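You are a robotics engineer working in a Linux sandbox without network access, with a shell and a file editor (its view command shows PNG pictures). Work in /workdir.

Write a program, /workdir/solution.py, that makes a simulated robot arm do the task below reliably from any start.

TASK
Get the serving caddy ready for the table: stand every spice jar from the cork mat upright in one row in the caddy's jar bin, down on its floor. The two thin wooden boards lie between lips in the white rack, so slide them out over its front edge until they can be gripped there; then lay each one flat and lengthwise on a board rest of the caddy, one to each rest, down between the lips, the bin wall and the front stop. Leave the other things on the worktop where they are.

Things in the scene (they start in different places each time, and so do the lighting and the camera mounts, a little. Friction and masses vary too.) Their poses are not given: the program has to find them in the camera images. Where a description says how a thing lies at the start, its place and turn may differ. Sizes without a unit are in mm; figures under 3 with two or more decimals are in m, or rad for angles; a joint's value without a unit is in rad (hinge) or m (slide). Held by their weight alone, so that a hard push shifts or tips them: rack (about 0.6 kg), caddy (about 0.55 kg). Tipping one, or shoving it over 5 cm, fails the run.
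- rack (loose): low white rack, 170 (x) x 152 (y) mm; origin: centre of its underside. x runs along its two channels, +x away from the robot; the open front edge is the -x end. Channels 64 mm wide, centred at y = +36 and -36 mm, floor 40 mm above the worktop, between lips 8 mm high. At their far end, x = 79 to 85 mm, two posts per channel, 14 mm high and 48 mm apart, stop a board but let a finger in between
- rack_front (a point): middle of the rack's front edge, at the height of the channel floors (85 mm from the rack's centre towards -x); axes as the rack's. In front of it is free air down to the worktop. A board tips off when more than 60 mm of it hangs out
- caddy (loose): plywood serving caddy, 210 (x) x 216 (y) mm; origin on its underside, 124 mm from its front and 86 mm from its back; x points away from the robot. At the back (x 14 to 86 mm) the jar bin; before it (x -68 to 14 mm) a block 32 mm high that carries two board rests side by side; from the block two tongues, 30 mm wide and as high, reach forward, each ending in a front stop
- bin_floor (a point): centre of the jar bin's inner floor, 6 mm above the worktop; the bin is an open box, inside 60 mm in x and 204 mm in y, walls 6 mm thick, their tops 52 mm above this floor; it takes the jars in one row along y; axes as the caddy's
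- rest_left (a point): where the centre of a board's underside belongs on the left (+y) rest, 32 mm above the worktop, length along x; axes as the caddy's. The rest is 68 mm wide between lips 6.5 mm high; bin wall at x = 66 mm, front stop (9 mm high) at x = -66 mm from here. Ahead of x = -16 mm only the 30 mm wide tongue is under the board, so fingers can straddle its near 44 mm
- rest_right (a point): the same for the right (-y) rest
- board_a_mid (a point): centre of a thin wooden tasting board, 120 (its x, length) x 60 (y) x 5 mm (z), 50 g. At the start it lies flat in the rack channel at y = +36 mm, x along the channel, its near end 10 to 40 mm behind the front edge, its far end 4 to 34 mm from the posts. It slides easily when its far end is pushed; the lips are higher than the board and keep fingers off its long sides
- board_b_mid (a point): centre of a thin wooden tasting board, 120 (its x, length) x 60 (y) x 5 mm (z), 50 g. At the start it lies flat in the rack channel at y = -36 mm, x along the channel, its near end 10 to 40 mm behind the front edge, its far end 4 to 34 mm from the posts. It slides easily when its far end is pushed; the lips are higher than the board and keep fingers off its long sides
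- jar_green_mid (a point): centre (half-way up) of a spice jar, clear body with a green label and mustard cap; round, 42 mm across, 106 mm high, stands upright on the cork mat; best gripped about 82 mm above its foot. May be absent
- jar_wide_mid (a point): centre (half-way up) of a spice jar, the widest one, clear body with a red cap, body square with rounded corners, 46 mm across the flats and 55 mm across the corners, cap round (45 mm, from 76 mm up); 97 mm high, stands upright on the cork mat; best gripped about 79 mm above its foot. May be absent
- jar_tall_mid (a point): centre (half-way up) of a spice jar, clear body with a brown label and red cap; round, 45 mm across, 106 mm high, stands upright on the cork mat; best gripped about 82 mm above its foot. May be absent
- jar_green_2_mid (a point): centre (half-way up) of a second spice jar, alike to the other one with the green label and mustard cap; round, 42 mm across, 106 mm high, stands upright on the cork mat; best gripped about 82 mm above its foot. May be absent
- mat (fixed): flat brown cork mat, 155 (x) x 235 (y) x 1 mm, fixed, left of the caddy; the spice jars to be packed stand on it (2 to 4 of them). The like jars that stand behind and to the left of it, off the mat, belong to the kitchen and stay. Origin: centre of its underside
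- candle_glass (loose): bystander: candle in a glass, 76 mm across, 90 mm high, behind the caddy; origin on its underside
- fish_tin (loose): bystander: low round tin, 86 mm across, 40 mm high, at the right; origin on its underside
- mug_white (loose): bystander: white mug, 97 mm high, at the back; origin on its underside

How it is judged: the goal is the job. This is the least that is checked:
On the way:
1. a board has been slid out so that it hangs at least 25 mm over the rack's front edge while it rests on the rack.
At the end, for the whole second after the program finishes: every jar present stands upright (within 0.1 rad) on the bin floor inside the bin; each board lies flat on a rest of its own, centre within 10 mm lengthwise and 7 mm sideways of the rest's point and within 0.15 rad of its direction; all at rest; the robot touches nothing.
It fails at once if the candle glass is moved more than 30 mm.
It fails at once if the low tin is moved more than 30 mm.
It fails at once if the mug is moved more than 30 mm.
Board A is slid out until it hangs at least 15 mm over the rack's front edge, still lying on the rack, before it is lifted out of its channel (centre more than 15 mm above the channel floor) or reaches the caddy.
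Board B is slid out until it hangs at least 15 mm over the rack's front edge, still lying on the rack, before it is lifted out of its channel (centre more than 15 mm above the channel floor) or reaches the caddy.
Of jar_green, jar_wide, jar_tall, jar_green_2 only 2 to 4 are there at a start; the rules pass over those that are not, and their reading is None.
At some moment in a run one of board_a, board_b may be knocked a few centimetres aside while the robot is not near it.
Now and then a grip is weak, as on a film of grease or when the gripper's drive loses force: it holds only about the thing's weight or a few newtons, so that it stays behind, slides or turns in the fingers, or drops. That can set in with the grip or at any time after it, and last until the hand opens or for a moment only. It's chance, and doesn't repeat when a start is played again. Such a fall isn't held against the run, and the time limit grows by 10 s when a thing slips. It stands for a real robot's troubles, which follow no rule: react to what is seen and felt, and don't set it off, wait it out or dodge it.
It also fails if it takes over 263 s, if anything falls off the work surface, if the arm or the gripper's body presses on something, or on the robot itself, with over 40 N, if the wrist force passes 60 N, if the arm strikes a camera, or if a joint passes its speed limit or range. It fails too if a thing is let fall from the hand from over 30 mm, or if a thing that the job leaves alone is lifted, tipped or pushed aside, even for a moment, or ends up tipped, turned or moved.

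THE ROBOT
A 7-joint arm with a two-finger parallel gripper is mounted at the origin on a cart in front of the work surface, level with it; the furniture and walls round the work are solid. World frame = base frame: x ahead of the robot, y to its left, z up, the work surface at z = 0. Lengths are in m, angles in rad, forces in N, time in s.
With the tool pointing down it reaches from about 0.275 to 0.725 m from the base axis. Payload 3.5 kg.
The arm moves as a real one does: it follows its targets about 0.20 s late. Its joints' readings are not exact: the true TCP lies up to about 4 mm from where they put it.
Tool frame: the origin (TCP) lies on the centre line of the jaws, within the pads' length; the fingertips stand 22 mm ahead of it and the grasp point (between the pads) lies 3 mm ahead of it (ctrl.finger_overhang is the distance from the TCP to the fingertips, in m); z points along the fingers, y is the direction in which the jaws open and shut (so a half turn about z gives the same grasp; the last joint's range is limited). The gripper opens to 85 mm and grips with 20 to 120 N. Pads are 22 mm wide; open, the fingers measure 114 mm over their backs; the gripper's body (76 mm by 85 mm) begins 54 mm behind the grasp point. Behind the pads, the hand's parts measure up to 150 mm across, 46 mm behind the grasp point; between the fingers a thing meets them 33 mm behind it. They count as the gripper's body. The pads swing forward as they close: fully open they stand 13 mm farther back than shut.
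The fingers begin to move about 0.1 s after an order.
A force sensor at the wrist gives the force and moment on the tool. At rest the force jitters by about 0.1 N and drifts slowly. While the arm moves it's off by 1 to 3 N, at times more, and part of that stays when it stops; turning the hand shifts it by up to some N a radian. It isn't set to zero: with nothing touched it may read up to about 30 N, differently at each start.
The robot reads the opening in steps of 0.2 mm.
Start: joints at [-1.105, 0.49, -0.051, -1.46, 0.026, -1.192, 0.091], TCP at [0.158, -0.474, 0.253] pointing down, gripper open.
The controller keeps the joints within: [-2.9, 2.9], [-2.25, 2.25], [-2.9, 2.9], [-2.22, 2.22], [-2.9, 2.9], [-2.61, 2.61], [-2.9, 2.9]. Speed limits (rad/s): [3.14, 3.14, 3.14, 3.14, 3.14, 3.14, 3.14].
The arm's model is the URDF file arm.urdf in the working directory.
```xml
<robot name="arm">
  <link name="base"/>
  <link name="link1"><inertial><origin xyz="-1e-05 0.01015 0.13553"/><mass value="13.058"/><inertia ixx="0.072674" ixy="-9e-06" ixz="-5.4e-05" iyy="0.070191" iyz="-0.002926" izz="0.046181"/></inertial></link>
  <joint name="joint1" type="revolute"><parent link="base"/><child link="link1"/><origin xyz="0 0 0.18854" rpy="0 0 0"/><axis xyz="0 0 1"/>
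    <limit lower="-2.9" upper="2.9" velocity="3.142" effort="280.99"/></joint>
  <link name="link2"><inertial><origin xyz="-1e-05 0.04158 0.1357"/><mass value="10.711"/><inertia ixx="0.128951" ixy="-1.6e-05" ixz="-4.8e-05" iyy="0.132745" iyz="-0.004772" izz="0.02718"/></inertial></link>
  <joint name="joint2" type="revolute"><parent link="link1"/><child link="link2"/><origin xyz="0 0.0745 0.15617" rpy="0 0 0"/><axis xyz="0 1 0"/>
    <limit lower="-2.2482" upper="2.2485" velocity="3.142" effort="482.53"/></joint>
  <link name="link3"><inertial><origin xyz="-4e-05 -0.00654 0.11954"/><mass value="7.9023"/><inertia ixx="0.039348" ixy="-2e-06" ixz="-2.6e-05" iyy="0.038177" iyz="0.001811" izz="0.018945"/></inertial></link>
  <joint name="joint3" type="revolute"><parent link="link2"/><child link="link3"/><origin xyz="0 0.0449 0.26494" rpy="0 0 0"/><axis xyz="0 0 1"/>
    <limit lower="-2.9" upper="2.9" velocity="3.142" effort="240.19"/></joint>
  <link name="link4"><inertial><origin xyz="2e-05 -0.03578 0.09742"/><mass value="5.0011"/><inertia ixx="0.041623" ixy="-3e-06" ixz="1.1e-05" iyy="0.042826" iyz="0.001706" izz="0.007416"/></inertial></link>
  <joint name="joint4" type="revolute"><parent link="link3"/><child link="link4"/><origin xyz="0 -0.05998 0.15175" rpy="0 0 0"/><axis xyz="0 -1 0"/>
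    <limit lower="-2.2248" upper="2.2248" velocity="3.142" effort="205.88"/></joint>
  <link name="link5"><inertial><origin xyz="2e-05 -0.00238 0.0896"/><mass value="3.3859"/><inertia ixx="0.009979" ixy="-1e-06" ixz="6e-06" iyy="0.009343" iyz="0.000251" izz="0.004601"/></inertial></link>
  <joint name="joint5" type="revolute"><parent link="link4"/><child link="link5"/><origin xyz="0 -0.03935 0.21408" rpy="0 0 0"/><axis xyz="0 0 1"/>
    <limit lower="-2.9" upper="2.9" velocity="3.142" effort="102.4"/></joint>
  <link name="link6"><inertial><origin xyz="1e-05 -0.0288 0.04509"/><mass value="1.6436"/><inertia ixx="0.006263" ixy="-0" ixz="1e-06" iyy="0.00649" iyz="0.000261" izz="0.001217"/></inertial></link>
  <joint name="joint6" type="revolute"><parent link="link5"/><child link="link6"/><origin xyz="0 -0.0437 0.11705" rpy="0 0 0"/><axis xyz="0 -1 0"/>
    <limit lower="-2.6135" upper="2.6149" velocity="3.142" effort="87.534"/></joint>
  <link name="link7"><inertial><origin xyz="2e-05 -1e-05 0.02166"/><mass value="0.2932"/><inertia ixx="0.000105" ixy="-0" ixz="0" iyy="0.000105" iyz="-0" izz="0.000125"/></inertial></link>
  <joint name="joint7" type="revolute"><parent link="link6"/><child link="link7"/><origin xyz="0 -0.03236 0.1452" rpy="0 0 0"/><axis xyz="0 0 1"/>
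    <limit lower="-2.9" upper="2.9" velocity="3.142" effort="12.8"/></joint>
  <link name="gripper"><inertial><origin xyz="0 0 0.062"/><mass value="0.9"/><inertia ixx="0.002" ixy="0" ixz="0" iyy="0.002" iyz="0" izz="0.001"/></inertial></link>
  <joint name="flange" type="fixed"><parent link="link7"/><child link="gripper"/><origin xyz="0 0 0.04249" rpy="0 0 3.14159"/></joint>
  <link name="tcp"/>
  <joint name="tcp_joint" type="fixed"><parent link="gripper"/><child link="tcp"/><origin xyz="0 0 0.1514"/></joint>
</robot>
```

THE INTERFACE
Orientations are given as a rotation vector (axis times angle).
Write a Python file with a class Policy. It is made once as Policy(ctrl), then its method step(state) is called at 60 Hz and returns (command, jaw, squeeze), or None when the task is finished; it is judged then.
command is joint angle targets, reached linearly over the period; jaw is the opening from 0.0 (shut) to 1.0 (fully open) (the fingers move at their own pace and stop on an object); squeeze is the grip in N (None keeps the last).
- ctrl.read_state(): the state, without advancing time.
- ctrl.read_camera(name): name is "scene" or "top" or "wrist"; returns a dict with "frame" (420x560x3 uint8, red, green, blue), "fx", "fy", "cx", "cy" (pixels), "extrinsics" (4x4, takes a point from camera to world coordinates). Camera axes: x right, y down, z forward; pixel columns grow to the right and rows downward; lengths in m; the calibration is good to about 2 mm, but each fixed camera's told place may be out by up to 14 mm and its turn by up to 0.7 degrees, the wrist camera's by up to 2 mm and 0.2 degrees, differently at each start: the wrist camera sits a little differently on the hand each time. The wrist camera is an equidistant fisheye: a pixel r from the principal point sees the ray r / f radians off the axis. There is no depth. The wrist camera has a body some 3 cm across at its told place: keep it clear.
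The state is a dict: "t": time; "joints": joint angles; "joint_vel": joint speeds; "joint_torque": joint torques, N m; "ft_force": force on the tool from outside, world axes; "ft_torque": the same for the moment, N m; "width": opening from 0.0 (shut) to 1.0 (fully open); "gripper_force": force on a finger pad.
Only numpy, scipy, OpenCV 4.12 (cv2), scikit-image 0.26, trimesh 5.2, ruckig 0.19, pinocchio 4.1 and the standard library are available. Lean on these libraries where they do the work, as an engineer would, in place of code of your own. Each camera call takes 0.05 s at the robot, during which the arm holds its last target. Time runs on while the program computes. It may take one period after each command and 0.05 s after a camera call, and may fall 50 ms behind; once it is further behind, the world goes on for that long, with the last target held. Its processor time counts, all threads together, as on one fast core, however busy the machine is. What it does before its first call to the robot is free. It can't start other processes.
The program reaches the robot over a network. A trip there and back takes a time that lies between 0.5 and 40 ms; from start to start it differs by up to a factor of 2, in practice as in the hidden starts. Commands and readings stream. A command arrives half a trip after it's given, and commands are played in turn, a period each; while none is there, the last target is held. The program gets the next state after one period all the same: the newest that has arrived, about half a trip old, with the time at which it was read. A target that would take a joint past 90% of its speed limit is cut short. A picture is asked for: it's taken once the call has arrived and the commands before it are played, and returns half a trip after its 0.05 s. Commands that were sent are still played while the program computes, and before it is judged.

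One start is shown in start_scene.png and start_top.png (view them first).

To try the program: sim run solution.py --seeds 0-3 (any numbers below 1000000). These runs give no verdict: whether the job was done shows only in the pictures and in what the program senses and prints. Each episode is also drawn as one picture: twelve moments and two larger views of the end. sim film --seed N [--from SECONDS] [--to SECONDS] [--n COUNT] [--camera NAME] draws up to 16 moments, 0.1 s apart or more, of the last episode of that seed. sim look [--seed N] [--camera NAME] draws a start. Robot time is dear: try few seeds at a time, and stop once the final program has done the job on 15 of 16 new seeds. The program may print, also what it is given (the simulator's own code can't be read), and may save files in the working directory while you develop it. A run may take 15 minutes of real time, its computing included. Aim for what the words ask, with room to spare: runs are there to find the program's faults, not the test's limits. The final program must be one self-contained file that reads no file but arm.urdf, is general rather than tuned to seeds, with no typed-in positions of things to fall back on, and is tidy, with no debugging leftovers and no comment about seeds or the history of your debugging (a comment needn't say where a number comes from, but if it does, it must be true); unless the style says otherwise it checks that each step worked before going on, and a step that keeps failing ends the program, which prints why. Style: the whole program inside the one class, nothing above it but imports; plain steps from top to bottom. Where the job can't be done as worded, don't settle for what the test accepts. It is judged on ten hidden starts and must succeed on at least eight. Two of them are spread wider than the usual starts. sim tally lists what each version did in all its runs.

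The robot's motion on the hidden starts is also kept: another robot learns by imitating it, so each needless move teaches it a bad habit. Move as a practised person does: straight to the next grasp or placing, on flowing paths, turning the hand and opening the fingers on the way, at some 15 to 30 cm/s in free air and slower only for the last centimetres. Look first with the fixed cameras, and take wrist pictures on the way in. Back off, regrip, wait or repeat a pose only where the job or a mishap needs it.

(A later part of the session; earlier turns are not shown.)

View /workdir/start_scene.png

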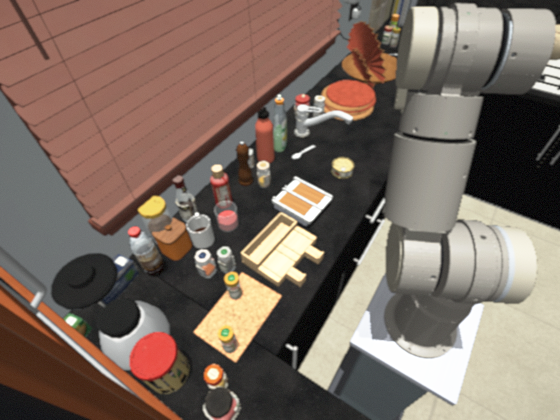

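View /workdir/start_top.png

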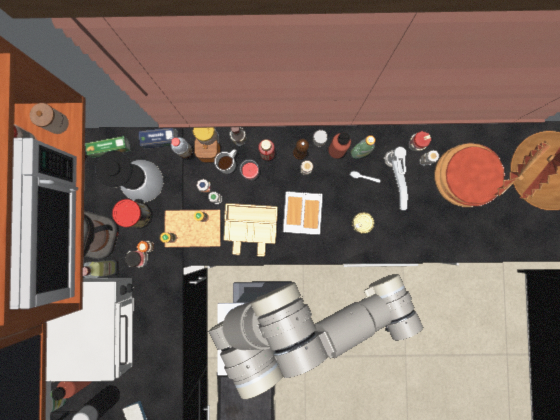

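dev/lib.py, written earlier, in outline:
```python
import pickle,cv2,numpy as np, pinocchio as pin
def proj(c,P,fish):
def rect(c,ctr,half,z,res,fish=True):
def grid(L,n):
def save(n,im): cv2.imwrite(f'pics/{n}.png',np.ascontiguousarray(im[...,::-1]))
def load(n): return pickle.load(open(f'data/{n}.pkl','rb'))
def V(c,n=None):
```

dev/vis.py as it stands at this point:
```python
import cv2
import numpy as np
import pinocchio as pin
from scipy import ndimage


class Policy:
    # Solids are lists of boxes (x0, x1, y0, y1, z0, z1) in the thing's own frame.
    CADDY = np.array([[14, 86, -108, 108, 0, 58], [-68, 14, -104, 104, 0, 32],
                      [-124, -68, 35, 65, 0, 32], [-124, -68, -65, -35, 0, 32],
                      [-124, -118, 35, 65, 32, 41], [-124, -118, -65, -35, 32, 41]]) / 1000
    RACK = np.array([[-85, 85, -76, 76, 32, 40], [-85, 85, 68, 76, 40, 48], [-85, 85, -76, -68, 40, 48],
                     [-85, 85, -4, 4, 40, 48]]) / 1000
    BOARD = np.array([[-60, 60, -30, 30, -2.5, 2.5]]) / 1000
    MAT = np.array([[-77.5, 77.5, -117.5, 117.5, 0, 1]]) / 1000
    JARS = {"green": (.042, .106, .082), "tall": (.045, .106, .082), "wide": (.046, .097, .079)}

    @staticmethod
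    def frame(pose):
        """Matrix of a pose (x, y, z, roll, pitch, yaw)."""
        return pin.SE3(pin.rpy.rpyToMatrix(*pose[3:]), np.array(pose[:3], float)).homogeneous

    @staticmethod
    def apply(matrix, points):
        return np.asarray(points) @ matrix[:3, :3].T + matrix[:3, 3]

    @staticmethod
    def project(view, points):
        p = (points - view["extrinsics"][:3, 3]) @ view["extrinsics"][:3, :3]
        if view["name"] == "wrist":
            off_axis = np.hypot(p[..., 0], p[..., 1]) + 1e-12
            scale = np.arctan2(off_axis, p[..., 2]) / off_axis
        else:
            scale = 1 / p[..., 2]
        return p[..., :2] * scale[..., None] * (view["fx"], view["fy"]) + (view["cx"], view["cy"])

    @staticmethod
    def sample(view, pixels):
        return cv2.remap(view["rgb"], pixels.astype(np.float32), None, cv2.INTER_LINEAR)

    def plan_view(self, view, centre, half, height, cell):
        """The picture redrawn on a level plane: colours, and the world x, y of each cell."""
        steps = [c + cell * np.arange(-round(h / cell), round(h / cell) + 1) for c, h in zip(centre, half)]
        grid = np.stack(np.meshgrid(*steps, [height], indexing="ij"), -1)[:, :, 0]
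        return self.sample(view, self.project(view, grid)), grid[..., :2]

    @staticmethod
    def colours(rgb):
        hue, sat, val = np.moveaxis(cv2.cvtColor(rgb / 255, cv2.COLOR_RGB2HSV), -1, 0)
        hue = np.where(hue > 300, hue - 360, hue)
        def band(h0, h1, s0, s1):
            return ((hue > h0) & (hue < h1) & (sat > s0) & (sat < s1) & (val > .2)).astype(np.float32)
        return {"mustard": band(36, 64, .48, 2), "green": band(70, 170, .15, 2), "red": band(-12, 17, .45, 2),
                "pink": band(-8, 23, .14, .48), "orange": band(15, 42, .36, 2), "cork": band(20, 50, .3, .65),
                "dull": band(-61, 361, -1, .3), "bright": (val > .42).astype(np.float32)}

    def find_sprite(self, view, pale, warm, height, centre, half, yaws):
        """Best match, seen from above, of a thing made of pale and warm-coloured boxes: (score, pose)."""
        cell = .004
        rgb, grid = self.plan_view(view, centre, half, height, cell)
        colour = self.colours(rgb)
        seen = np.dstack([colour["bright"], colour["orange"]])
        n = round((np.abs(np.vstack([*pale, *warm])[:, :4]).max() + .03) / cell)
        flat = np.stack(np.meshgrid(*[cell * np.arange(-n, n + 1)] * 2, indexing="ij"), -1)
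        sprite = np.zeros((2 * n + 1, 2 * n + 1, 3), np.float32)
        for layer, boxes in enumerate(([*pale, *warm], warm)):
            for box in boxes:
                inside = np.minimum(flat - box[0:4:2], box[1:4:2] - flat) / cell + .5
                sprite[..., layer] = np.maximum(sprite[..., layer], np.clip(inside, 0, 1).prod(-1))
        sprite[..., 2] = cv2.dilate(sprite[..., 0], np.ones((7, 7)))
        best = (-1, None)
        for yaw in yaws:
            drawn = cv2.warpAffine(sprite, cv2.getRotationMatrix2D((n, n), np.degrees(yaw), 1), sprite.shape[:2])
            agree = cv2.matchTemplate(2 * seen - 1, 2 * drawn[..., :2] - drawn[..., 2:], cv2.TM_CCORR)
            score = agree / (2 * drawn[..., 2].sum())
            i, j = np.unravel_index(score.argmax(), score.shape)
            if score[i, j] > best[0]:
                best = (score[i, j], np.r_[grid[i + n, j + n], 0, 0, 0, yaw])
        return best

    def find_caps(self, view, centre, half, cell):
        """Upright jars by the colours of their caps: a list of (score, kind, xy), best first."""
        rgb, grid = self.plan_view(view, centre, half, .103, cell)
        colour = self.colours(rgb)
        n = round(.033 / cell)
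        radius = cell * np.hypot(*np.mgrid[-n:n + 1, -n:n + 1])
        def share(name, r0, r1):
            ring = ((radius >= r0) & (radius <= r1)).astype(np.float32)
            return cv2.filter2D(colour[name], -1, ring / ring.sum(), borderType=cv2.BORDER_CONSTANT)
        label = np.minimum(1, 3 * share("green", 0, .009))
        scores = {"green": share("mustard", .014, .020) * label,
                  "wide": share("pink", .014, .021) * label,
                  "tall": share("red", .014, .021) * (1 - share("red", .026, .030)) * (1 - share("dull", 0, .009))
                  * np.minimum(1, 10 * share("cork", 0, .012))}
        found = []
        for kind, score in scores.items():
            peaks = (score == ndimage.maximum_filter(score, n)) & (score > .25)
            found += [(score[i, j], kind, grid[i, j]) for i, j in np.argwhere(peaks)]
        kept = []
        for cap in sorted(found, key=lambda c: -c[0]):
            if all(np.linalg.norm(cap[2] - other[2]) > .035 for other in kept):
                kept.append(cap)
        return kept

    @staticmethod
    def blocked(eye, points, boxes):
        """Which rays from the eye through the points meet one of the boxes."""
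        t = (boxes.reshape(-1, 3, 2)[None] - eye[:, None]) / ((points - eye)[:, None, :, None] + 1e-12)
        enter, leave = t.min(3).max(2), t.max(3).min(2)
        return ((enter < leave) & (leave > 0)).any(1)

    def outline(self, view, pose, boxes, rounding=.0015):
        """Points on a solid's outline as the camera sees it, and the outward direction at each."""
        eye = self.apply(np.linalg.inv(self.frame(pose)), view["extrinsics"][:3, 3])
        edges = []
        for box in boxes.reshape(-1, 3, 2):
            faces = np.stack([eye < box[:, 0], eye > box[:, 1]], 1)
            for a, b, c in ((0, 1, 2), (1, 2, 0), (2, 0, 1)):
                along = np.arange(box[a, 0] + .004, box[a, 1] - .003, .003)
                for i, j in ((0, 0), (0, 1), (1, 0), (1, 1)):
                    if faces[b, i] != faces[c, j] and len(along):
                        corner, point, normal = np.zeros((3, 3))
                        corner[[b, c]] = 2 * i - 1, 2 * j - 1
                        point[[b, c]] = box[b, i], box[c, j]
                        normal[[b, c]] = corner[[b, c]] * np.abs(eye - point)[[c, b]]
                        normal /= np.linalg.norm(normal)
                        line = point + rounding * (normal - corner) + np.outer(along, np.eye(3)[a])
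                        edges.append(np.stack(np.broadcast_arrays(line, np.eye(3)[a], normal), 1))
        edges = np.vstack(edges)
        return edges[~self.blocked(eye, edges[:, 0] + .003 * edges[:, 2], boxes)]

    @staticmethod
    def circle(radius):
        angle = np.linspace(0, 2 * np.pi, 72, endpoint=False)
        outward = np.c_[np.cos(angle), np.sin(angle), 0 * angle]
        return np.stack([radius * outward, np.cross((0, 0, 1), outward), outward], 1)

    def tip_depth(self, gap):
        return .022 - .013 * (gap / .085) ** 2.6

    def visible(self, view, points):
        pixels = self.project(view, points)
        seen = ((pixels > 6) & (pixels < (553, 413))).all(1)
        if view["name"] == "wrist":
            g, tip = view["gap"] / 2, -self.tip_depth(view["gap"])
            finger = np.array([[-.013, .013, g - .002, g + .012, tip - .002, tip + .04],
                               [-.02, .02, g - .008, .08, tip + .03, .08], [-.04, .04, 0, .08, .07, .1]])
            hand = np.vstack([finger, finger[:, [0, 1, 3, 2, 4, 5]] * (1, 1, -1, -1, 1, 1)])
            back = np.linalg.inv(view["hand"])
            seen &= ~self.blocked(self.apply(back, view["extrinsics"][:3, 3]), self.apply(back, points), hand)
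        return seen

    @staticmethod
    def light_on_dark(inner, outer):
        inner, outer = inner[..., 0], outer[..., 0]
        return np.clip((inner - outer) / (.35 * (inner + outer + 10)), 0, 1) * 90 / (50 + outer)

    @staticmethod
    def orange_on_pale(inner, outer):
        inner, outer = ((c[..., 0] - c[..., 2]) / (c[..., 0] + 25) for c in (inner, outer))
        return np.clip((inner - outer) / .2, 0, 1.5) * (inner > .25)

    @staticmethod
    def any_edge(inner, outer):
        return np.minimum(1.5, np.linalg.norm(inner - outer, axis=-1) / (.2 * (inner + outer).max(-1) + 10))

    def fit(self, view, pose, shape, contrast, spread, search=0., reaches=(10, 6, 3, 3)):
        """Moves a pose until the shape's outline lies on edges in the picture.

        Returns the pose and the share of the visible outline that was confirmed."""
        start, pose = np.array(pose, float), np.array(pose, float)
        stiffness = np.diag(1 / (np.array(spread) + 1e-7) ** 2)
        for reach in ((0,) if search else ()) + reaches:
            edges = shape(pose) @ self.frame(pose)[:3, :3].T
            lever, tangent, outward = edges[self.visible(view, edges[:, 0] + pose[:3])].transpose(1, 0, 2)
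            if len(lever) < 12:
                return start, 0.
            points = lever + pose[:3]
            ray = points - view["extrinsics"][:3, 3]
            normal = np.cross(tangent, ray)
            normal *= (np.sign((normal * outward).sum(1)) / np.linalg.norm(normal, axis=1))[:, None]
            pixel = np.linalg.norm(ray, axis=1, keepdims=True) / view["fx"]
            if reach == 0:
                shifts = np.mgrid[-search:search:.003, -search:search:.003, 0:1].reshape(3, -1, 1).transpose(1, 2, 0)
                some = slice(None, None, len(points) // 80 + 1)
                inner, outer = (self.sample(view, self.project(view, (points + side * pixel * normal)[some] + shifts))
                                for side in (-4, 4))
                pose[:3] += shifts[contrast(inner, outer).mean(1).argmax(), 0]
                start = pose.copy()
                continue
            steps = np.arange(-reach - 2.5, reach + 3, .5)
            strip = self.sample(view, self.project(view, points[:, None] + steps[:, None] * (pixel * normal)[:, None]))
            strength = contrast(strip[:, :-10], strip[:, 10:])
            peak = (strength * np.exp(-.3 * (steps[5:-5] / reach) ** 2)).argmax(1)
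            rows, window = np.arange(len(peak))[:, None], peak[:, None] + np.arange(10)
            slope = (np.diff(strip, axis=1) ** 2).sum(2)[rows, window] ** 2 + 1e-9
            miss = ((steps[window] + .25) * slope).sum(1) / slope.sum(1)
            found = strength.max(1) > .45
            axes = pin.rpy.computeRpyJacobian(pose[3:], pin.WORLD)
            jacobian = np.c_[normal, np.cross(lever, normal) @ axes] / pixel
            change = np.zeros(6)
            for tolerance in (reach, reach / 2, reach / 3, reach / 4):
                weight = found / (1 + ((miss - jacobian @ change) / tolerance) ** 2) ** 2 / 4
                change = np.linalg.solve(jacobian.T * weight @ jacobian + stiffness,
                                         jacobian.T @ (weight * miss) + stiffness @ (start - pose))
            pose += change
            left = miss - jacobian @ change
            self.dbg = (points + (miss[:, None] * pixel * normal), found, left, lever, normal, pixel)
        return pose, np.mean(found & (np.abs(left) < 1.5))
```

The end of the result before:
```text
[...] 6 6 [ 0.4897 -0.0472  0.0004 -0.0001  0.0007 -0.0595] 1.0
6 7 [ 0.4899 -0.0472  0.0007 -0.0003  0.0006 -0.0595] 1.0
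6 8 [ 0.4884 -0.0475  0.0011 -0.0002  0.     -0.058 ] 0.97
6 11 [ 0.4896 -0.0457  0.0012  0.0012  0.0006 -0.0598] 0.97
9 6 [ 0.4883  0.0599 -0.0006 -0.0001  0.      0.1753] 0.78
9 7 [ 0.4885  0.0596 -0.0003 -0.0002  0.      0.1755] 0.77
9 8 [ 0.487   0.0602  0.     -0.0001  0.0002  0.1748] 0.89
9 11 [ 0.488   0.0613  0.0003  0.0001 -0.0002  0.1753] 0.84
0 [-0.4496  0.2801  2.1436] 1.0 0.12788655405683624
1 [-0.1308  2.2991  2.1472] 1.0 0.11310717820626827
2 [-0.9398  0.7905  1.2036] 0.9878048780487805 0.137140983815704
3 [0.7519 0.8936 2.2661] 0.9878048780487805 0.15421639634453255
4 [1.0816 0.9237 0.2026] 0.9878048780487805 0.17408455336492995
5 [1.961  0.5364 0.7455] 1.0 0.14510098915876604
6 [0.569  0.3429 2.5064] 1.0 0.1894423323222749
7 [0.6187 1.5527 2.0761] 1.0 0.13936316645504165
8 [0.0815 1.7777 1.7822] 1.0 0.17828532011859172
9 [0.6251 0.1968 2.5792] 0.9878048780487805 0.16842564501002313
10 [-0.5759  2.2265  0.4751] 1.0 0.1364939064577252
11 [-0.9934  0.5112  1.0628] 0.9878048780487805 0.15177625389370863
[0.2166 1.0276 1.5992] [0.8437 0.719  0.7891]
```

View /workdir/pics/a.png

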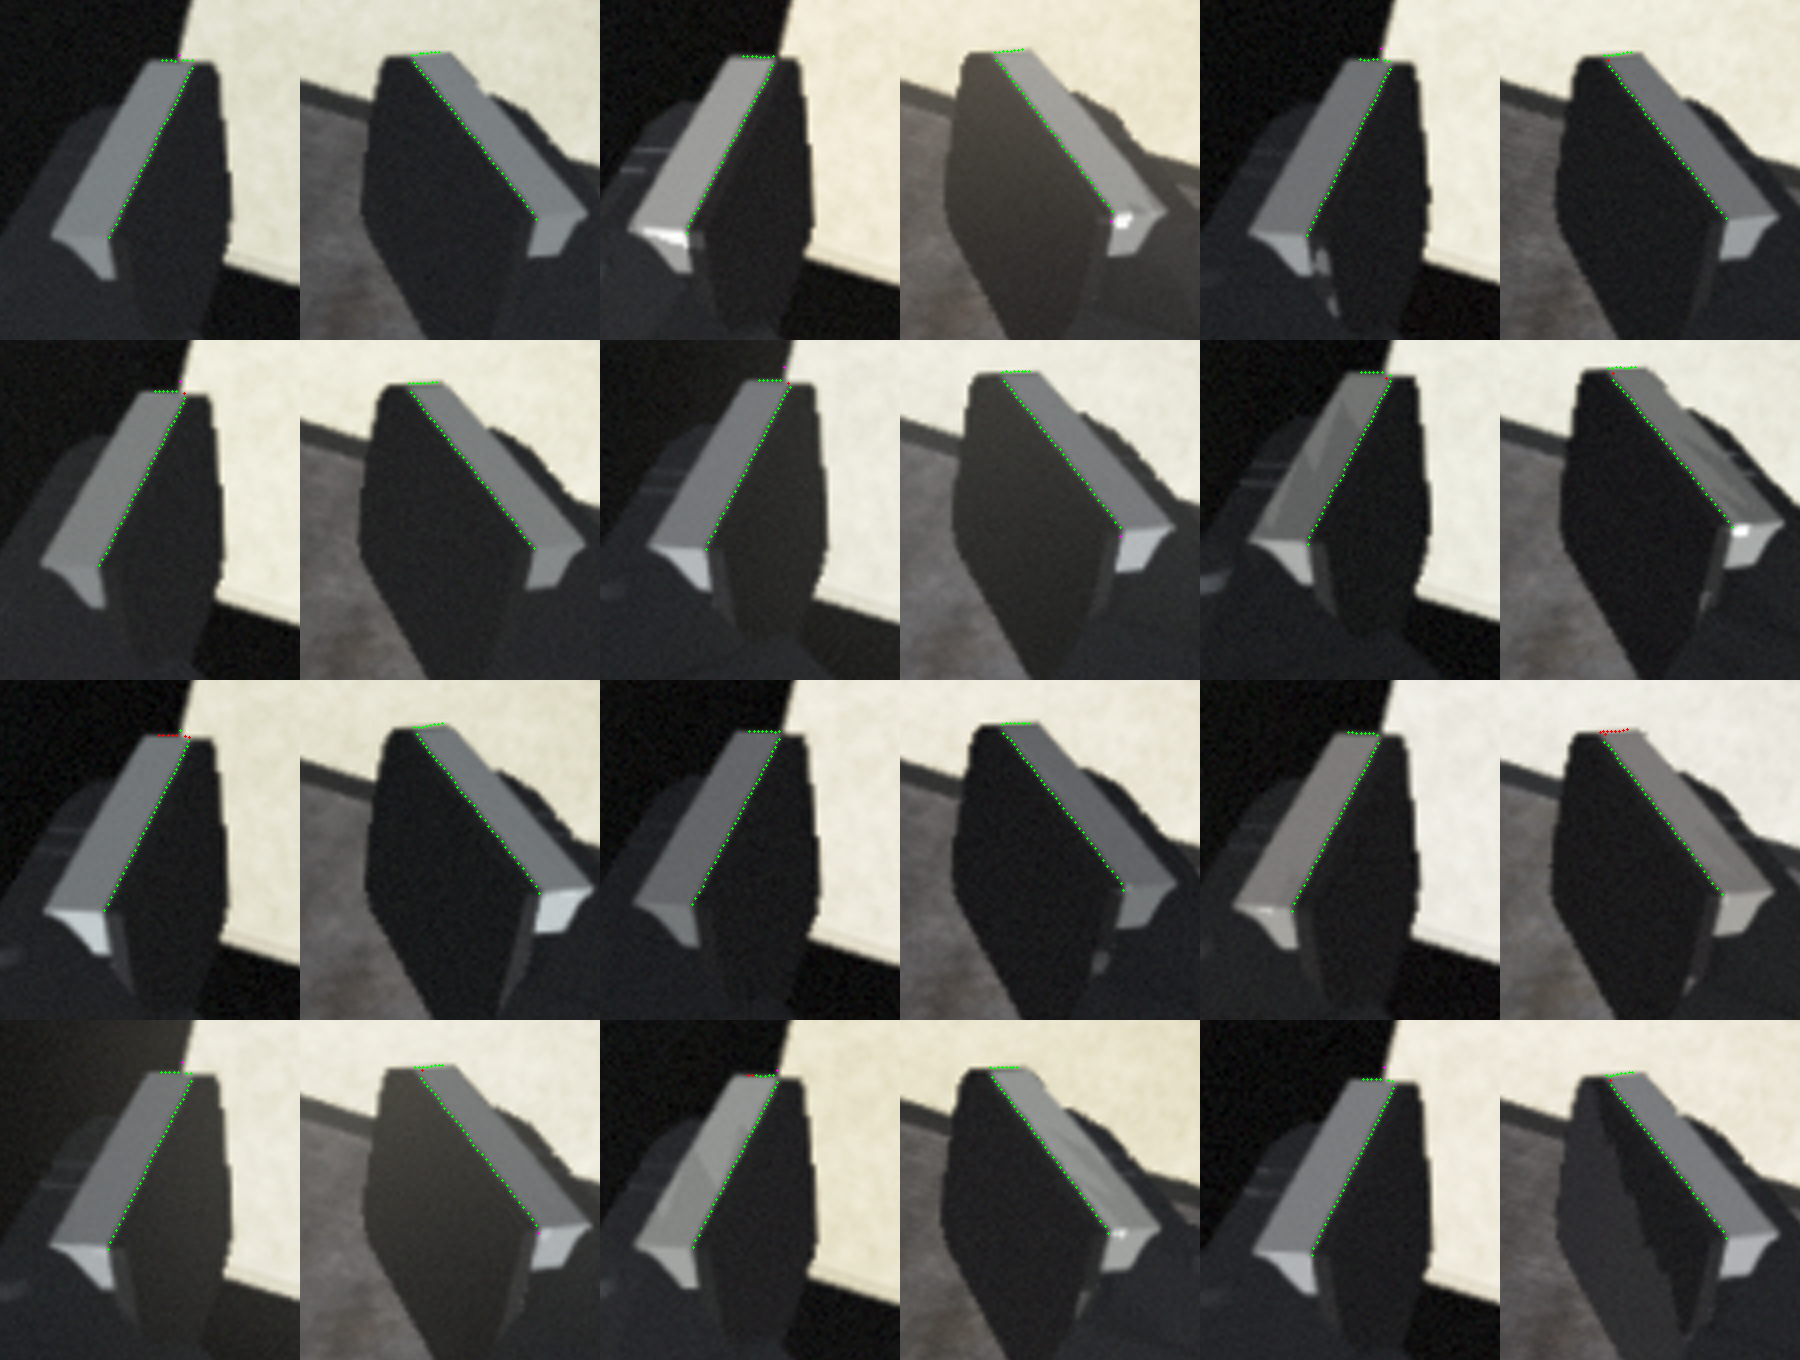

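```bash
cd /workdir; cat > solution.py <<'E'
import cv2
import numpy as np
import pinocchio as pin
from scipy import ndimage


class Policy:
    """Packs the serving caddy: first the spice jars, then the two boards.

    The job is a generator that yields once per control period. A pose is (x, y, z, roll, pitch, yaw).
    The hand's pose is taken at the TCP, with z up the fingers and x towards the wrist camera.
    A step that goes wrong raises RuntimeError with the reason.
    """

    RATE = 60
    STROKE = .085
    # Solids are lists of boxes (x0, x1, y0, y1, z0, z1) in the thing's own frame.
    CADDY = np.array([[14, 86, -108, 108, 0, 58], [-68, 14, -108, 108, 0, 32],
                      [-124, -68, 37, 67, 0, 32], [-124, -68, -67, -37, 0, 32],
                      [-124, -118, 37, 67, 32, 41], [-124, -118, -67, -37, 32, 41]]) / 1000
    RACK = np.array([[-85, 85, -76, 76, 32, 40], [-85, 85, 68, 76, 40, 48],
                     [-85, 85, -76, -68, 40, 48], [-85, 85, -4, 4, 40, 48]]) / 1000
    BOARD = np.array([[-60, 60, -30, 30, -2.5, 2.5]]) / 1000
    MAT = np.array([[-77.5, 77.5, -117.5, 117.5, 0, 1]]) / 1000
    # Per kind of jar: width, height, grip height.
    JARS = {"green": (.042, .106, .083), "tall": (.045, .106, .083), "wide": (.046, .097, .079)}

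    def __init__(self, ctrl):
        self.ctrl = ctrl
        self.model = pin.buildModelFromUrdf("arm.urdf")
        self.data = self.model.createData()
        self.tcp = self.model.getFrameId("tcp")
        self.state = ctrl.read_state()
        self.joints = self.state["joints"].copy()
        self.target = self.pose_of(self.hand(self.joints))
        self.plan = np.zeros((0, 6))
        self.gap, self.squeeze = self.STROKE, 40
        self.idle_force = self.state["ft_force"].copy()
        self.job = self.run()

    def step(self, state):
        self.state = state
        self.idle_force += (state["ft_force"] - self.idle_force) / 40
        try:
            next(self.job)
        except StopIteration:
            return None
        except RuntimeError as why:
            print("Stopped:", why)
            return None
        if len(self.plan):
            self.target, self.plan = self.target + self.plan[0], self.plan[1:]
        self.joints = self.solve(self.target, self.joints)
        return self.joints, self.gap / self.STROKE, self.squeeze

    # ---------------------------------------------------------------- the job

    def run(self):
        self.calibrate_wrist()
        self.survey()
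        yield from self.look_at_caddy_in_passing()
        edge = -.102
        space = (.204 - sum(self.JARS[j["kind"]][0] for j in self.jars)) / (len(self.jars) + 1)
        for jar in self.jars:
            width = self.JARS[jar["kind"]][0]
            slot = edge + space + width / 2
            edge += space + width
            yield from self.pick_jar(jar)
            yield from self.place_jar(jar, slot)
        for side in (1, -1):
            board = yield from self.slide_out(side)
            yield from self.pick_board(board)
            yield from self.place_board(side)
        yield from self.move(self.on(self.caddy, -.08, 0, .17))
        yield from self.settle()
        self.look("wrist"); self.look("top"); self.look("scene")

    def calibrate_wrist(self):
        """Finds where the wrist camera really sits, from the grey sides of the open fingertips."""
        view = self.ctrl.read_camera("wrist")
        self.told_mount = np.linalg.inv(self.hand(self.state["joints"])) @ view["extrinsics"]
        view.update(name="wrist", rgb=view["frame"].astype(np.float32), extrinsics=self.told_mount)
        edges = []
        for side in (-1, 1):
            edges += [[(.011, side * .0454, z), (0, 0, 1), (0, -side, 0)] for z in np.linspace(-.006, .025, 32)]
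            edges += [[(.011, side * y, -.0085), (0, 1, 0), (0, 0, -1)] for y in np.linspace(.046, .049, 8)]
        edges = np.array(edges)
        at_tip = edges[:, 1, 1:2] > 0

        def contrast(inner, outer):
            return self.any_edge(inner, outer) * (at_tip | (inner[..., 0] > outer[..., 0]))

        shift, share = self.fit(view, np.zeros(6), lambda _: edges, contrast, [.003] * 3 + [0] * 3, reaches=(9, 4, 2))
        self.mount = self.told_mount.copy()
        self.note("pads", shift, share)
        if share > .8:
            self.mount[:3, 3] -= shift[:3]

    def survey(self):
        """Finds the caddy, the rack, the boards and the jars with the top camera."""
        self.top_shift = np.zeros(3)
        top = self.look("top")
        worktop, yaws = ((.52, 0), (.33, .66)), np.arange(-.72, .73, .06)
        channels = np.array([[-.055, .055, .006, .066, 0, 0], [-.055, .055, -.066, -.006, 0, 0]])
        found = {"caddy": self.find_sprite(top, self.CADDY, [], .04, *worktop, yaws),
                 "rack": self.find_sprite(top, self.RACK[:1], channels, .045, *worktop, yaws),
                 "mat": self.find_sprite(top, [], self.MAT, 0, *worktop, [0])}
        for name, (score, _) in found.items():
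            if score < .3:
                raise RuntimeError(f"the {name} is not to be seen")
        self.caddy, self.rack = (self.fit_solid(top, found[name][1], boxes, [.02, .02, 0, 0, 0, .1], reaches=(3, 2, 2))[0]
                                 for name, boxes in (("caddy", self.CADDY), ("rack", self.RACK)))
        caps = [cap for cap in self.find_caps(top, found["mat"][1][:2], (.23, .25), .002) if cap[0] > .55]
        self.jars = [{"kind": kind, "pose": np.r_[xy, 0, 0, 0, 0]} for _, kind, xy in caps[:4]]
        self.jars.sort(key=lambda jar: np.linalg.norm(jar["pose"][:2] - self.on(self.caddy, .05, .1, 0)[:2]))
        if not self.jars:
            raise RuntimeError("no spice jar is to be seen at the mat")
        rgb, grid = self.plan_view(top, *worktop, .09, .004)
        colour = self.colours(rgb)
        solid = ndimage.binary_opening(colour["bright"] > colour["cork"], np.ones((2, 2)))
        self.clutter = grid[solid]
        for jar in self.jars:
            self.clutter = self.clutter[np.linalg.norm(self.clutter - jar["pose"][:2], axis=1) > .04]
        self.clutter = self.clutter[~self.over(self.caddy, self.CADDY, self.clutter, .012)]
        self.note("survey", self.caddy, self.rack, self.jars)

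    def look_at_caddy_in_passing(self):
        """Measures the caddy on the way to the jars, and takes the top camera's error out of the survey."""
        self.gap = .07
        yield from self.move(self.on(self.caddy, -.04, .07, .2, -np.pi / 2), blend=.03)
        rough = self.caddy
        self.caddy = self.measure(self.look("wrist"), "caddy", rough, self.CADDY, search=.042)
        self.top_shift = np.r_[(self.caddy - rough)[:2], 0]
        self.clutter += self.top_shift[:2]
        for pose in [self.rack] + [jar["pose"] for jar in self.jars]:
            pose[:3] += self.top_shift

    # ---------------------------------------------------------------- jars

    def pick_jar(self, jar):
        width, height, grip = self.JARS[jar["kind"]]
        hover = np.r_[jar["pose"][:2], .165, 0, 0, self.grip_yaw(jar)]
        yield from self.move(hover, blend=.004, gap=width + .022)
        view = self.look("wrist")
        if not self.see_jar(view, jar, .03):
            raise RuntimeError("the jar is not where it was seen")
        if jar["kind"] == "wide":
            hover[:2], hover[5] = jar["pose"][:2], self.grip_yaw(jar, self.flats(view, jar))
            yield from self.move(hover, blend=.02)
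        grasp = np.r_[jar["pose"][:2], jar["pose"][2] + grip + .003, hover[3:]]
        yield from self.move(grasp, speed=.2)
        yield from self.settle(.003)
        yield from self.close(width - .004, width + .011, 40)

    def place_jar(self, jar, slot):
        width, height, grip = self.JARS[jar["kind"]]
        drop = grip + .003
        yield from self.move(self.goal() + (0, 0, .125, 0, 0, 0), blend=.04)
        self.look("wrist")
        yield from self.move(self.on(self.caddy, .05, slot, .122 + drop, -np.pi / 2), blend=.03)
        yield from self.move(self.on(self.caddy, .05, slot, .075 + drop, -np.pi / 2), blend=.003)
        view = self.look("wrist")
        self.caddy = self.measure(view, "caddy", self.caddy, self.CADDY)
        yield from self.move(self.on(self.caddy, .05, slot, .068 + drop, -np.pi / 2), blend=.002)
        yield from self.set_down(self.on(self.caddy, .05, slot, .006 + drop, -np.pi / 2))
        yield from self.open(self.width() + .012)
        jar["pose"] = self.on(self.caddy, .05, slot, .006)
        yield from self.move(self.on(self.caddy, .05, slot, .165, -np.pi / 2), blend=.02)
        self.see_jar(self.look("wrist"), jar, .02)

    def grip_yaw(self, jar, flats=None):
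        """The hand's turn that keeps the fingers clear of their neighbours, nearest to the turn at the bin."""
        xy, best = jar["pose"][:2], self.caddy[5] - np.pi / 2
        others = [other["pose"][:2] + self.circle(.024)[::3, 0, :2] for other in self.jars if other is not jar]
        near = np.vstack([self.clutter, *others]) - xy
        near = near[np.linalg.norm(near, axis=1) < .13]
        yaws = best + np.arange(-12, 25) * np.pi / 24 if flats is None else flats + np.arange(-4, 5) * np.pi / 2
        yaws = yaws[(yaws > np.arctan2(xy[1], xy[0]) - 2.7) & (yaws < 1.4)]

        def cost(yaw):
            x, y = (near @ self.frame([0, 0, 0, 0, 0, yaw])[:2, :2]).T
            fingers = np.hypot(np.maximum(np.abs(x) - .014, 0), np.maximum(np.abs(y) - .05, 0)).min(initial=1)
            return abs(yaw - best) + 200 * max(0, .014 - fingers)

        return min(yaws, key=cost)

    def see_jar(self, view, jar, reach):
        """Measures an upright jar near its last known place from its cap."""
        width, height, _ = self.JARS[jar["kind"]]
        caps = [xy for score, kind, xy in self.find_caps(view, jar["pose"][:2], [reach + .03] * 2, .0015)
                if kind == jar["kind"] and score > .45 and np.linalg.norm(xy - jar["pose"][:2]) < reach]
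        if not caps:
            self.note("nocap", jar)
            return False
        rim = self.circle(width / 2 - .0005)
        top, share = self.fit(view, np.r_[caps[0], jar["pose"][2] + height, 0, 0, 0], lambda _: rim, self.any_edge,
                              [.01, .01, .004, 0, 0, 0], search=.006, reaches=(5, 3, 2))
        self.note("cap", jar["kind"], top - jar["pose"], share)
        jar["pose"][:2] = top[:2]
        return share > .5

    def flats(self, view, jar):
        """Direction of the wide jar's flat sides, from the notched green label on its cap."""
        rgb, grid = self.plan_view(view, jar["pose"][:2], (.018, .018), jar["pose"][2] + self.JARS["wide"][1], .0005)
        label = (grid - jar["pose"][:2])[self.colours(rgb)["green"] > 0] @ (1, 1j)
        self.note("label", [(abs((label ** k).sum()) / (abs(label) ** k).sum(), np.angle((label ** k).sum())) for k in range(1, 6)])
        return 0.

    # ---------------------------------------------------------------- boards

    def slide_out(self, side):
        board = self.on(self.rack, 0, side * .036, .0425)
        yield from self.move(self.on(self.rack, .06, side * .036, .14), blend=.004, gap=0)
        view = self.look("wrist")
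        self.rack = self.measure(view, "rack", self.rack, self.RACK, search=.015)
        board, share = self.fit_board(view, self.on(self.rack, 0, side * .036, .0425), search=.021)
        far = self.within(self.rack, board)[0] + .06
        lane, low = side * .036, .04 + self.tip_depth(0)
        yield from self.move(self.on(self.rack, far + .017, lane, low + .025), blend=.01)
        yield from self.set_down(self.on(self.rack, far + .017, lane, low))
        yield from self.move(self.on(self.rack, far + .017, lane, low + .002))
        yield from self.move(self.on(self.rack, -.085 - .043 + .12 + .011, lane, low + .002), speed=.1)
        yield from self.settle(.003)
        yield from self.move(self.on(self.rack, .01, lane, .095), blend=.015)
        return self.on(self.rack, -.068, lane, .0425)

    def pick_board(self, board):
        yield from self.move(self.on(board, -.04, 0, .055), blend=.004, gap=.078)
        view = self.look("wrist")
        self.rack = self.measure(view, "rack", self.rack, self.RACK)
        board, share = self.fit_board(view, board, search=.012)
        self.note("in rack", self.within(self.rack, board))
        yield from self.move(self.on(board, -.04, 0, .007), speed=.15)
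        yield from self.settle(.002)
        yield from self.close(.056, .064, 60)

    def place_board(self, side):
        x, y, z = -.052 - .04, side * .052, .0345 + .007
        yield from self.move(self.goal() + (0, 0, .028, 0, 0, 0), blend=.008)
        self.look("wrist")
        yield from self.move(self.on(self.caddy, x - .012, -.16, z + .035), blend=.04)
        yield from self.move(self.on(self.caddy, x - .003, y, z + .025), blend=.003)
        view = self.look("wrist")
        self.caddy = self.measure(view, "caddy", self.caddy, self.CADDY)
        held = self.on(self.pose_of(view["hand"]), .04, 0, -.007)
        board, share = self.fit_board(view, held)
        self.note("held", board - held, share)
        yield from self.move(self.on(self.caddy, x, y, z + .014), blend=.002)
        yield from self.set_down(self.on(self.caddy, x, y, z))
        yield from self.open(.074)
        yield from self.move(self.on(self.caddy, x, y, .11), blend=.025)
        board, share = self.fit_board(self.look("wrist"), self.on(self.caddy, -.052, y, .0345))
        self.note("laid", self.within(self.caddy, board))

    def fit_board(self, view, pose, search=0.):
        board, share = self.fit(view, pose, lambda p: self.outline(view, p, self.BOARD, .0005), self.orange_on_pale,
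                                [.01, .01, .001, .003, .003, .05], search)
        self.note("board", board, share)
        return board, share

    # ---------------------------------------------------------------- moving

    def goal(self):
        return self.target + self.plan.sum(0)

    def move(self, goal, speed=.28, blend=0., gap=None, limit=12.):
        """Adds a smooth stroke to the goal, and returns once no more than `blend` of the way is left.

        Strokes that overlap add up, which rounds the corners of the path."""
        self.add_stroke(goal, speed)
        if gap is not None:
            self.gap = gap
        while self.length(goal - self.target) > blend + 1e-6:
            yield
            if np.linalg.norm(self.felt()) > limit:
                self.halt()
                raise RuntimeError("the hand bumped into something")

    def add_stroke(self, goal, speed):
        change = goal - self.goal()
        cruise = self.length(change) / speed
        ramp = max(.15, min(.42, 1.6 * self.length(change) ** .5, 3 * speed))
        profile = np.convolve(np.ones(int(cruise * self.RATE) + 1), np.hanning(int(ramp * self.RATE) + 2))
        plan = np.zeros((max(len(self.plan), len(profile)), 6))
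        plan[:len(self.plan)] = self.plan
        plan[:len(profile)] += np.outer(profile / profile.sum(), change)
        self.plan = plan

    @staticmethod
    def length(change):
        return max(np.linalg.norm(change[:3]), .18 * np.linalg.norm(change[3:]))

    def felt(self):
        return self.state["ft_force"] - self.idle_force

    def halt(self):
        """Stops where the hand really is, giving way a little to the force on it."""
        self.plan = self.plan[:0]
        self.target[:3] = self.hand(self.state["joints"])[:3, 3] + .0005 * self.felt() / np.linalg.norm(self.felt())

    def settle(self, tolerance=.001):
        for _ in range(self.RATE):
            if np.linalg.norm(self.hand(self.state["joints"])[:3, 3] - self.goal()[:3]) < tolerance:
                return
            yield

    def set_down(self, goal):
        """Lowers the hand to the goal, the last millimetres slowly, until it is felt to touch."""
        yield from self.move(goal + (0, 0, .004, 0, 0, 0), speed=.14, blend=.001, limit=8)
        yield from self.settle(.003)
        self.add_stroke(goal - (0, 0, .003, 0, 0, 0), .008)
        for _ in range(len(self.plan) + 15):
            yield
            if self.felt()[2] > 2.5:
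                self.note("touch", self.hand(self.state["joints"])[2, 3] - goal[2])
                self.halt()
                return
        self.note("no touch")

    def width(self):
        return self.state["width"] * self.STROKE

    def close(self, narrowest, widest, squeeze):
        self.gap, self.squeeze = 0., squeeze
        for _ in range(self.RATE):
            yield
            if self.state["gripper_force"] > .6 * squeeze or self.width() < narrowest:
                break
        self.note("closed", self.width(), self.state["gripper_force"])
        if not narrowest < self.width() < widest:
            raise RuntimeError("the fingers did not close on the thing")

    def open(self, gap):
        self.gap = gap
        for _ in range(self.RATE):
            yield
            if self.width() > gap - .004:
                return

    # ---------------------------------------------------------------- geometry

    def hand(self, joints):
        pin.framesForwardKinematics(self.model, self.data, joints)
        return self.data.oMf[self.tcp].homogeneous * (1, -1, -1, 1)

    def solve(self, pose, joints):
        """Damped least-squares inverse kinematics that keeps the upper arm untwisted and the elbow bent."""
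        wanted = self.frame(pose)
        for _ in range(3):
            now = self.hand(joints)
            error = np.r_[wanted[:3, 3] - now[:3, 3], .1 * pin.log3(wanted[:3, :3] @ now[:3, :3].T), -1e-4 * joints[2]]
            jacobian = pin.computeFrameJacobian(self.model, self.data, joints, self.tcp, pin.LOCAL_WORLD_ALIGNED)
            jacobian = np.vstack([jacobian[:3], .1 * jacobian[3:], .01 * np.eye(7)[2]])
            joints = joints + np.linalg.solve(jacobian.T @ jacobian + 1e-5 * np.eye(7), jacobian.T @ error)
        return joints

    @staticmethod
    def frame(pose):
        return pin.SE3(pin.rpy.rpyToMatrix(*pose[3:]), np.array(pose[:3], float)).homogeneous

    @staticmethod
    def pose_of(matrix):
        return np.r_[matrix[:3, 3], pin.rpy.matrixToRpy(matrix[:3, :3].copy())]

    @staticmethod
    def apply(matrix, points):
        return np.asarray(points) @ matrix[:3, :3].T + matrix[:3, 3]

    def on(self, base, x, y, z, yaw=0.):
        """The world pose of a place given in the frame of `base`."""
        return self.pose_of(self.frame(base) @ self.frame([x, y, z, 0, 0, yaw]))

    def within(self, base, pose):
        """A world pose expressed in the frame of `base`."""
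        return self.pose_of(np.linalg.inv(self.frame(base)) @ self.frame(pose))

    def over(self, pose, boxes, xy, margin):
        """Which of the places lie within a margin of a solid's footprint."""
        local = ((xy - pose[:2]) @ self.frame(pose)[:2, :2])[:, None]
        return ((local > boxes[:, 0:4:2] - margin) & (local < boxes[:, 1:4:2] + margin)).all(2).any(1)

    def tip_depth(self, gap):
        """How far the fingertips stand ahead of the TCP at an opening."""
        return self.ctrl.finger_overhang - .013 * (gap / self.STROKE) ** 2.6

    def note(self, *what):
        pass

    # ---------------------------------------------------------------- seeing

    def look(self, name):
        view = dict(self.ctrl.read_camera(name), name=name)
        view["rgb"] = view["frame"].astype(np.float32)
        if name == "wrist":
            view["hand"] = view["extrinsics"] @ np.linalg.inv(self.told_mount)
            view["extrinsics"], view["gap"] = view["hand"] @ self.mount, self.width()
        elif name == "top":
            view["extrinsics"] = self.frame(np.r_[self.top_shift, 0, 0, 0]) @ view["extrinsics"]
        return view

    def measure(self, view, name, pose, boxes, search=0.):
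        new, share = self.fit_solid(view, pose, boxes, [.01, .01, .003, 0, 0, .03], search=search)
        self.note(name, new, new - pose, share)
        if share < .3:
            raise RuntimeError(f"the {name} is not where it was seen")
        return new

    def fit_solid(self, view, pose, boxes, spread, **how):
        return self.fit(view, pose, lambda p: self.outline(view, p, boxes), self.light_on_dark, spread, **how)

E
python - <<'E'
v=open('/workdir/dev/vis.py').read()
t=v[v.index('    @staticmethod\n    def project'):]
t=t.replace('''    def tip_depth(self, gap):
        return .022 - .013 * (gap / .085) ** 2.6

''','').replace('rounding=.0015','rounding=.002').replace('if view["name"] == "wrist":\n            g, tip','if "hand" in view:\n            g, tip').replace('"orange": band(15, 42, .36, 2)','"orange": band(15, 50, .36, 2)')
open('/workdir/solution.py','a').write(t)
E
cat > dev/tail.py <<'E'


import pickle, time
np.set_printoptions(precision=4,suppress=True,linewidth=200)
Base=Policy
class Policy(Base):
    def __init__(s,ctrl):
        s.L=[];s.P=[];s.N=[]
        super().__init__(ctrl)
        s.key=int(abs(s.state['ft_force'][0])*1e6)
    def note(s,*w):
        s.N.append('%.2f #%d '%(s.state['t'],len(s.P)-1)+' '.join(str(round(float(x),4)) if isinstance(x,float) else str(x) for x in w))
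    def look(s,n):
        v=super().look(n);s.P.append({**{k:x for k,x in v.items() if k!='rgb'},'t':s.state['t']});return v
    def dump(s):
        pickle.dump((s.P,s.L,s.N),open('data/run_%d.pkl'%s.key,'wb'))
    def step(s,st):
        try: r=super().step(st)
        except Exception:
            s.dump();raise
        s.L.append(np.r_[st['t'],s.target,s.hand(st['joints'])[:3,3],st['ft_force'],st['ft_torque'],st['width']*85,st['gripper_force'],s.gap*1000,st['joints']])
        if r is None or np.linalg.norm(s.felt())>30 and s.state['t']>getattr(s,'td',0): s.dump();s.td=s.state['t']+1
        return r
E
cat > dev/go.sh <<'E'
#!/bin/bash
# usage: go.sh seed...   runs the logged copy of the program, one seed at a time
cd /workdir; cat solution.py dev/tail.py ${EXTRA} > dev/logged.py
for s in "$@"; do rm -f data/run_*.pkl; sim run dev/logged.py --seeds $s | grep -v '^1 run'; mv data/run_*.pkl data/r$s.pkl; done
E
cat > dev/show.py <<'E'
from lib import *
import sys
P,L,N=load('r'+sys.argv[1]);print('\n'.join(N))
W=[]
for i,p in enumerate(P):
    im=cv2.resize(p['frame'],None,fx=.6,fy=.6,interpolation=cv2.INTER_AREA);cv2.putText(im,'%d %.1f'%(i,p['t']),(3,15),0,.5,(0,255,255),2);W.append(im)
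save('a',grid(W,6))
E
chmod +x dev/go.sh; time dev/go.sh 1; python dev/show.py 1
```

View /workdir/pics/a.png

```text
seed 1: ran (6.51 s, 0.17 s of it while the program computed)
  peaks (forces smoothed over 0.04 s; joint_speed as a share of its limit): {'wrist_N': 10.87, 'joint_speed': 0.26}
  printed:
    Stopped: the hand bumped into something
seed 1 drawn, picture: /workdir/pics/film_18_1.png
0.00 #-1 pads [-0.001   0.0022  0.0006  0.      0.      0.    ] 1.0
0.00 #0 survey [ 0.5204 -0.0089 -0.     -0.     -0.      0.1414] [ 0.5087 -0.2668  0.     -0.     -0.      0.1178] [{'kind': 'wide', 'pose': array([0.538, 0.28 , 0.   , 0.   , 0.   , 0.   ])}, {'kind': 'green', 'pose': array([0.448, 0.278, 0.   , 0.   , 0.   , 0.   ])}, {'kind': 'tall', 'pose': array([0.376, 0.286, 0.   , 0.   , 0.   , 0.   ])}, {'kind': 'green', 'pose': array([0.48 , 0.392, 0.   , 0.   , 0.   , 0.   ])}]
2.58 #1 caddy [ 0.53   -0.0306 -0.0009  0.     -0.      0.1535] [ 0.0096 -0.0216 -0.0009  0.      0.      0.0121] 0.8786
3.70 #2 cap wide [ 0.0012 -0.0085  0.0968  0.     -0.     -0.    ] 0.629
3.70 #2 label [(np.float64(0.7837070584685851), np.float64(1.8799171119269433)), (np.float64(0.6933913630103895), np.float64(-2.374679261257116)), (np.float64(0.43229895009606184), np.float64(-0.6217534016651751)), (np.float64(0.34757061865476013), np.float64(2.3651289765967176)), (np.float64(0.2153642071201869), np.float64(-2.7830997277235023))]
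5.14 #2 closed 0.046 37.3268

real	0m17.609s
user	0m0.041s
sys	0m0.010s
```

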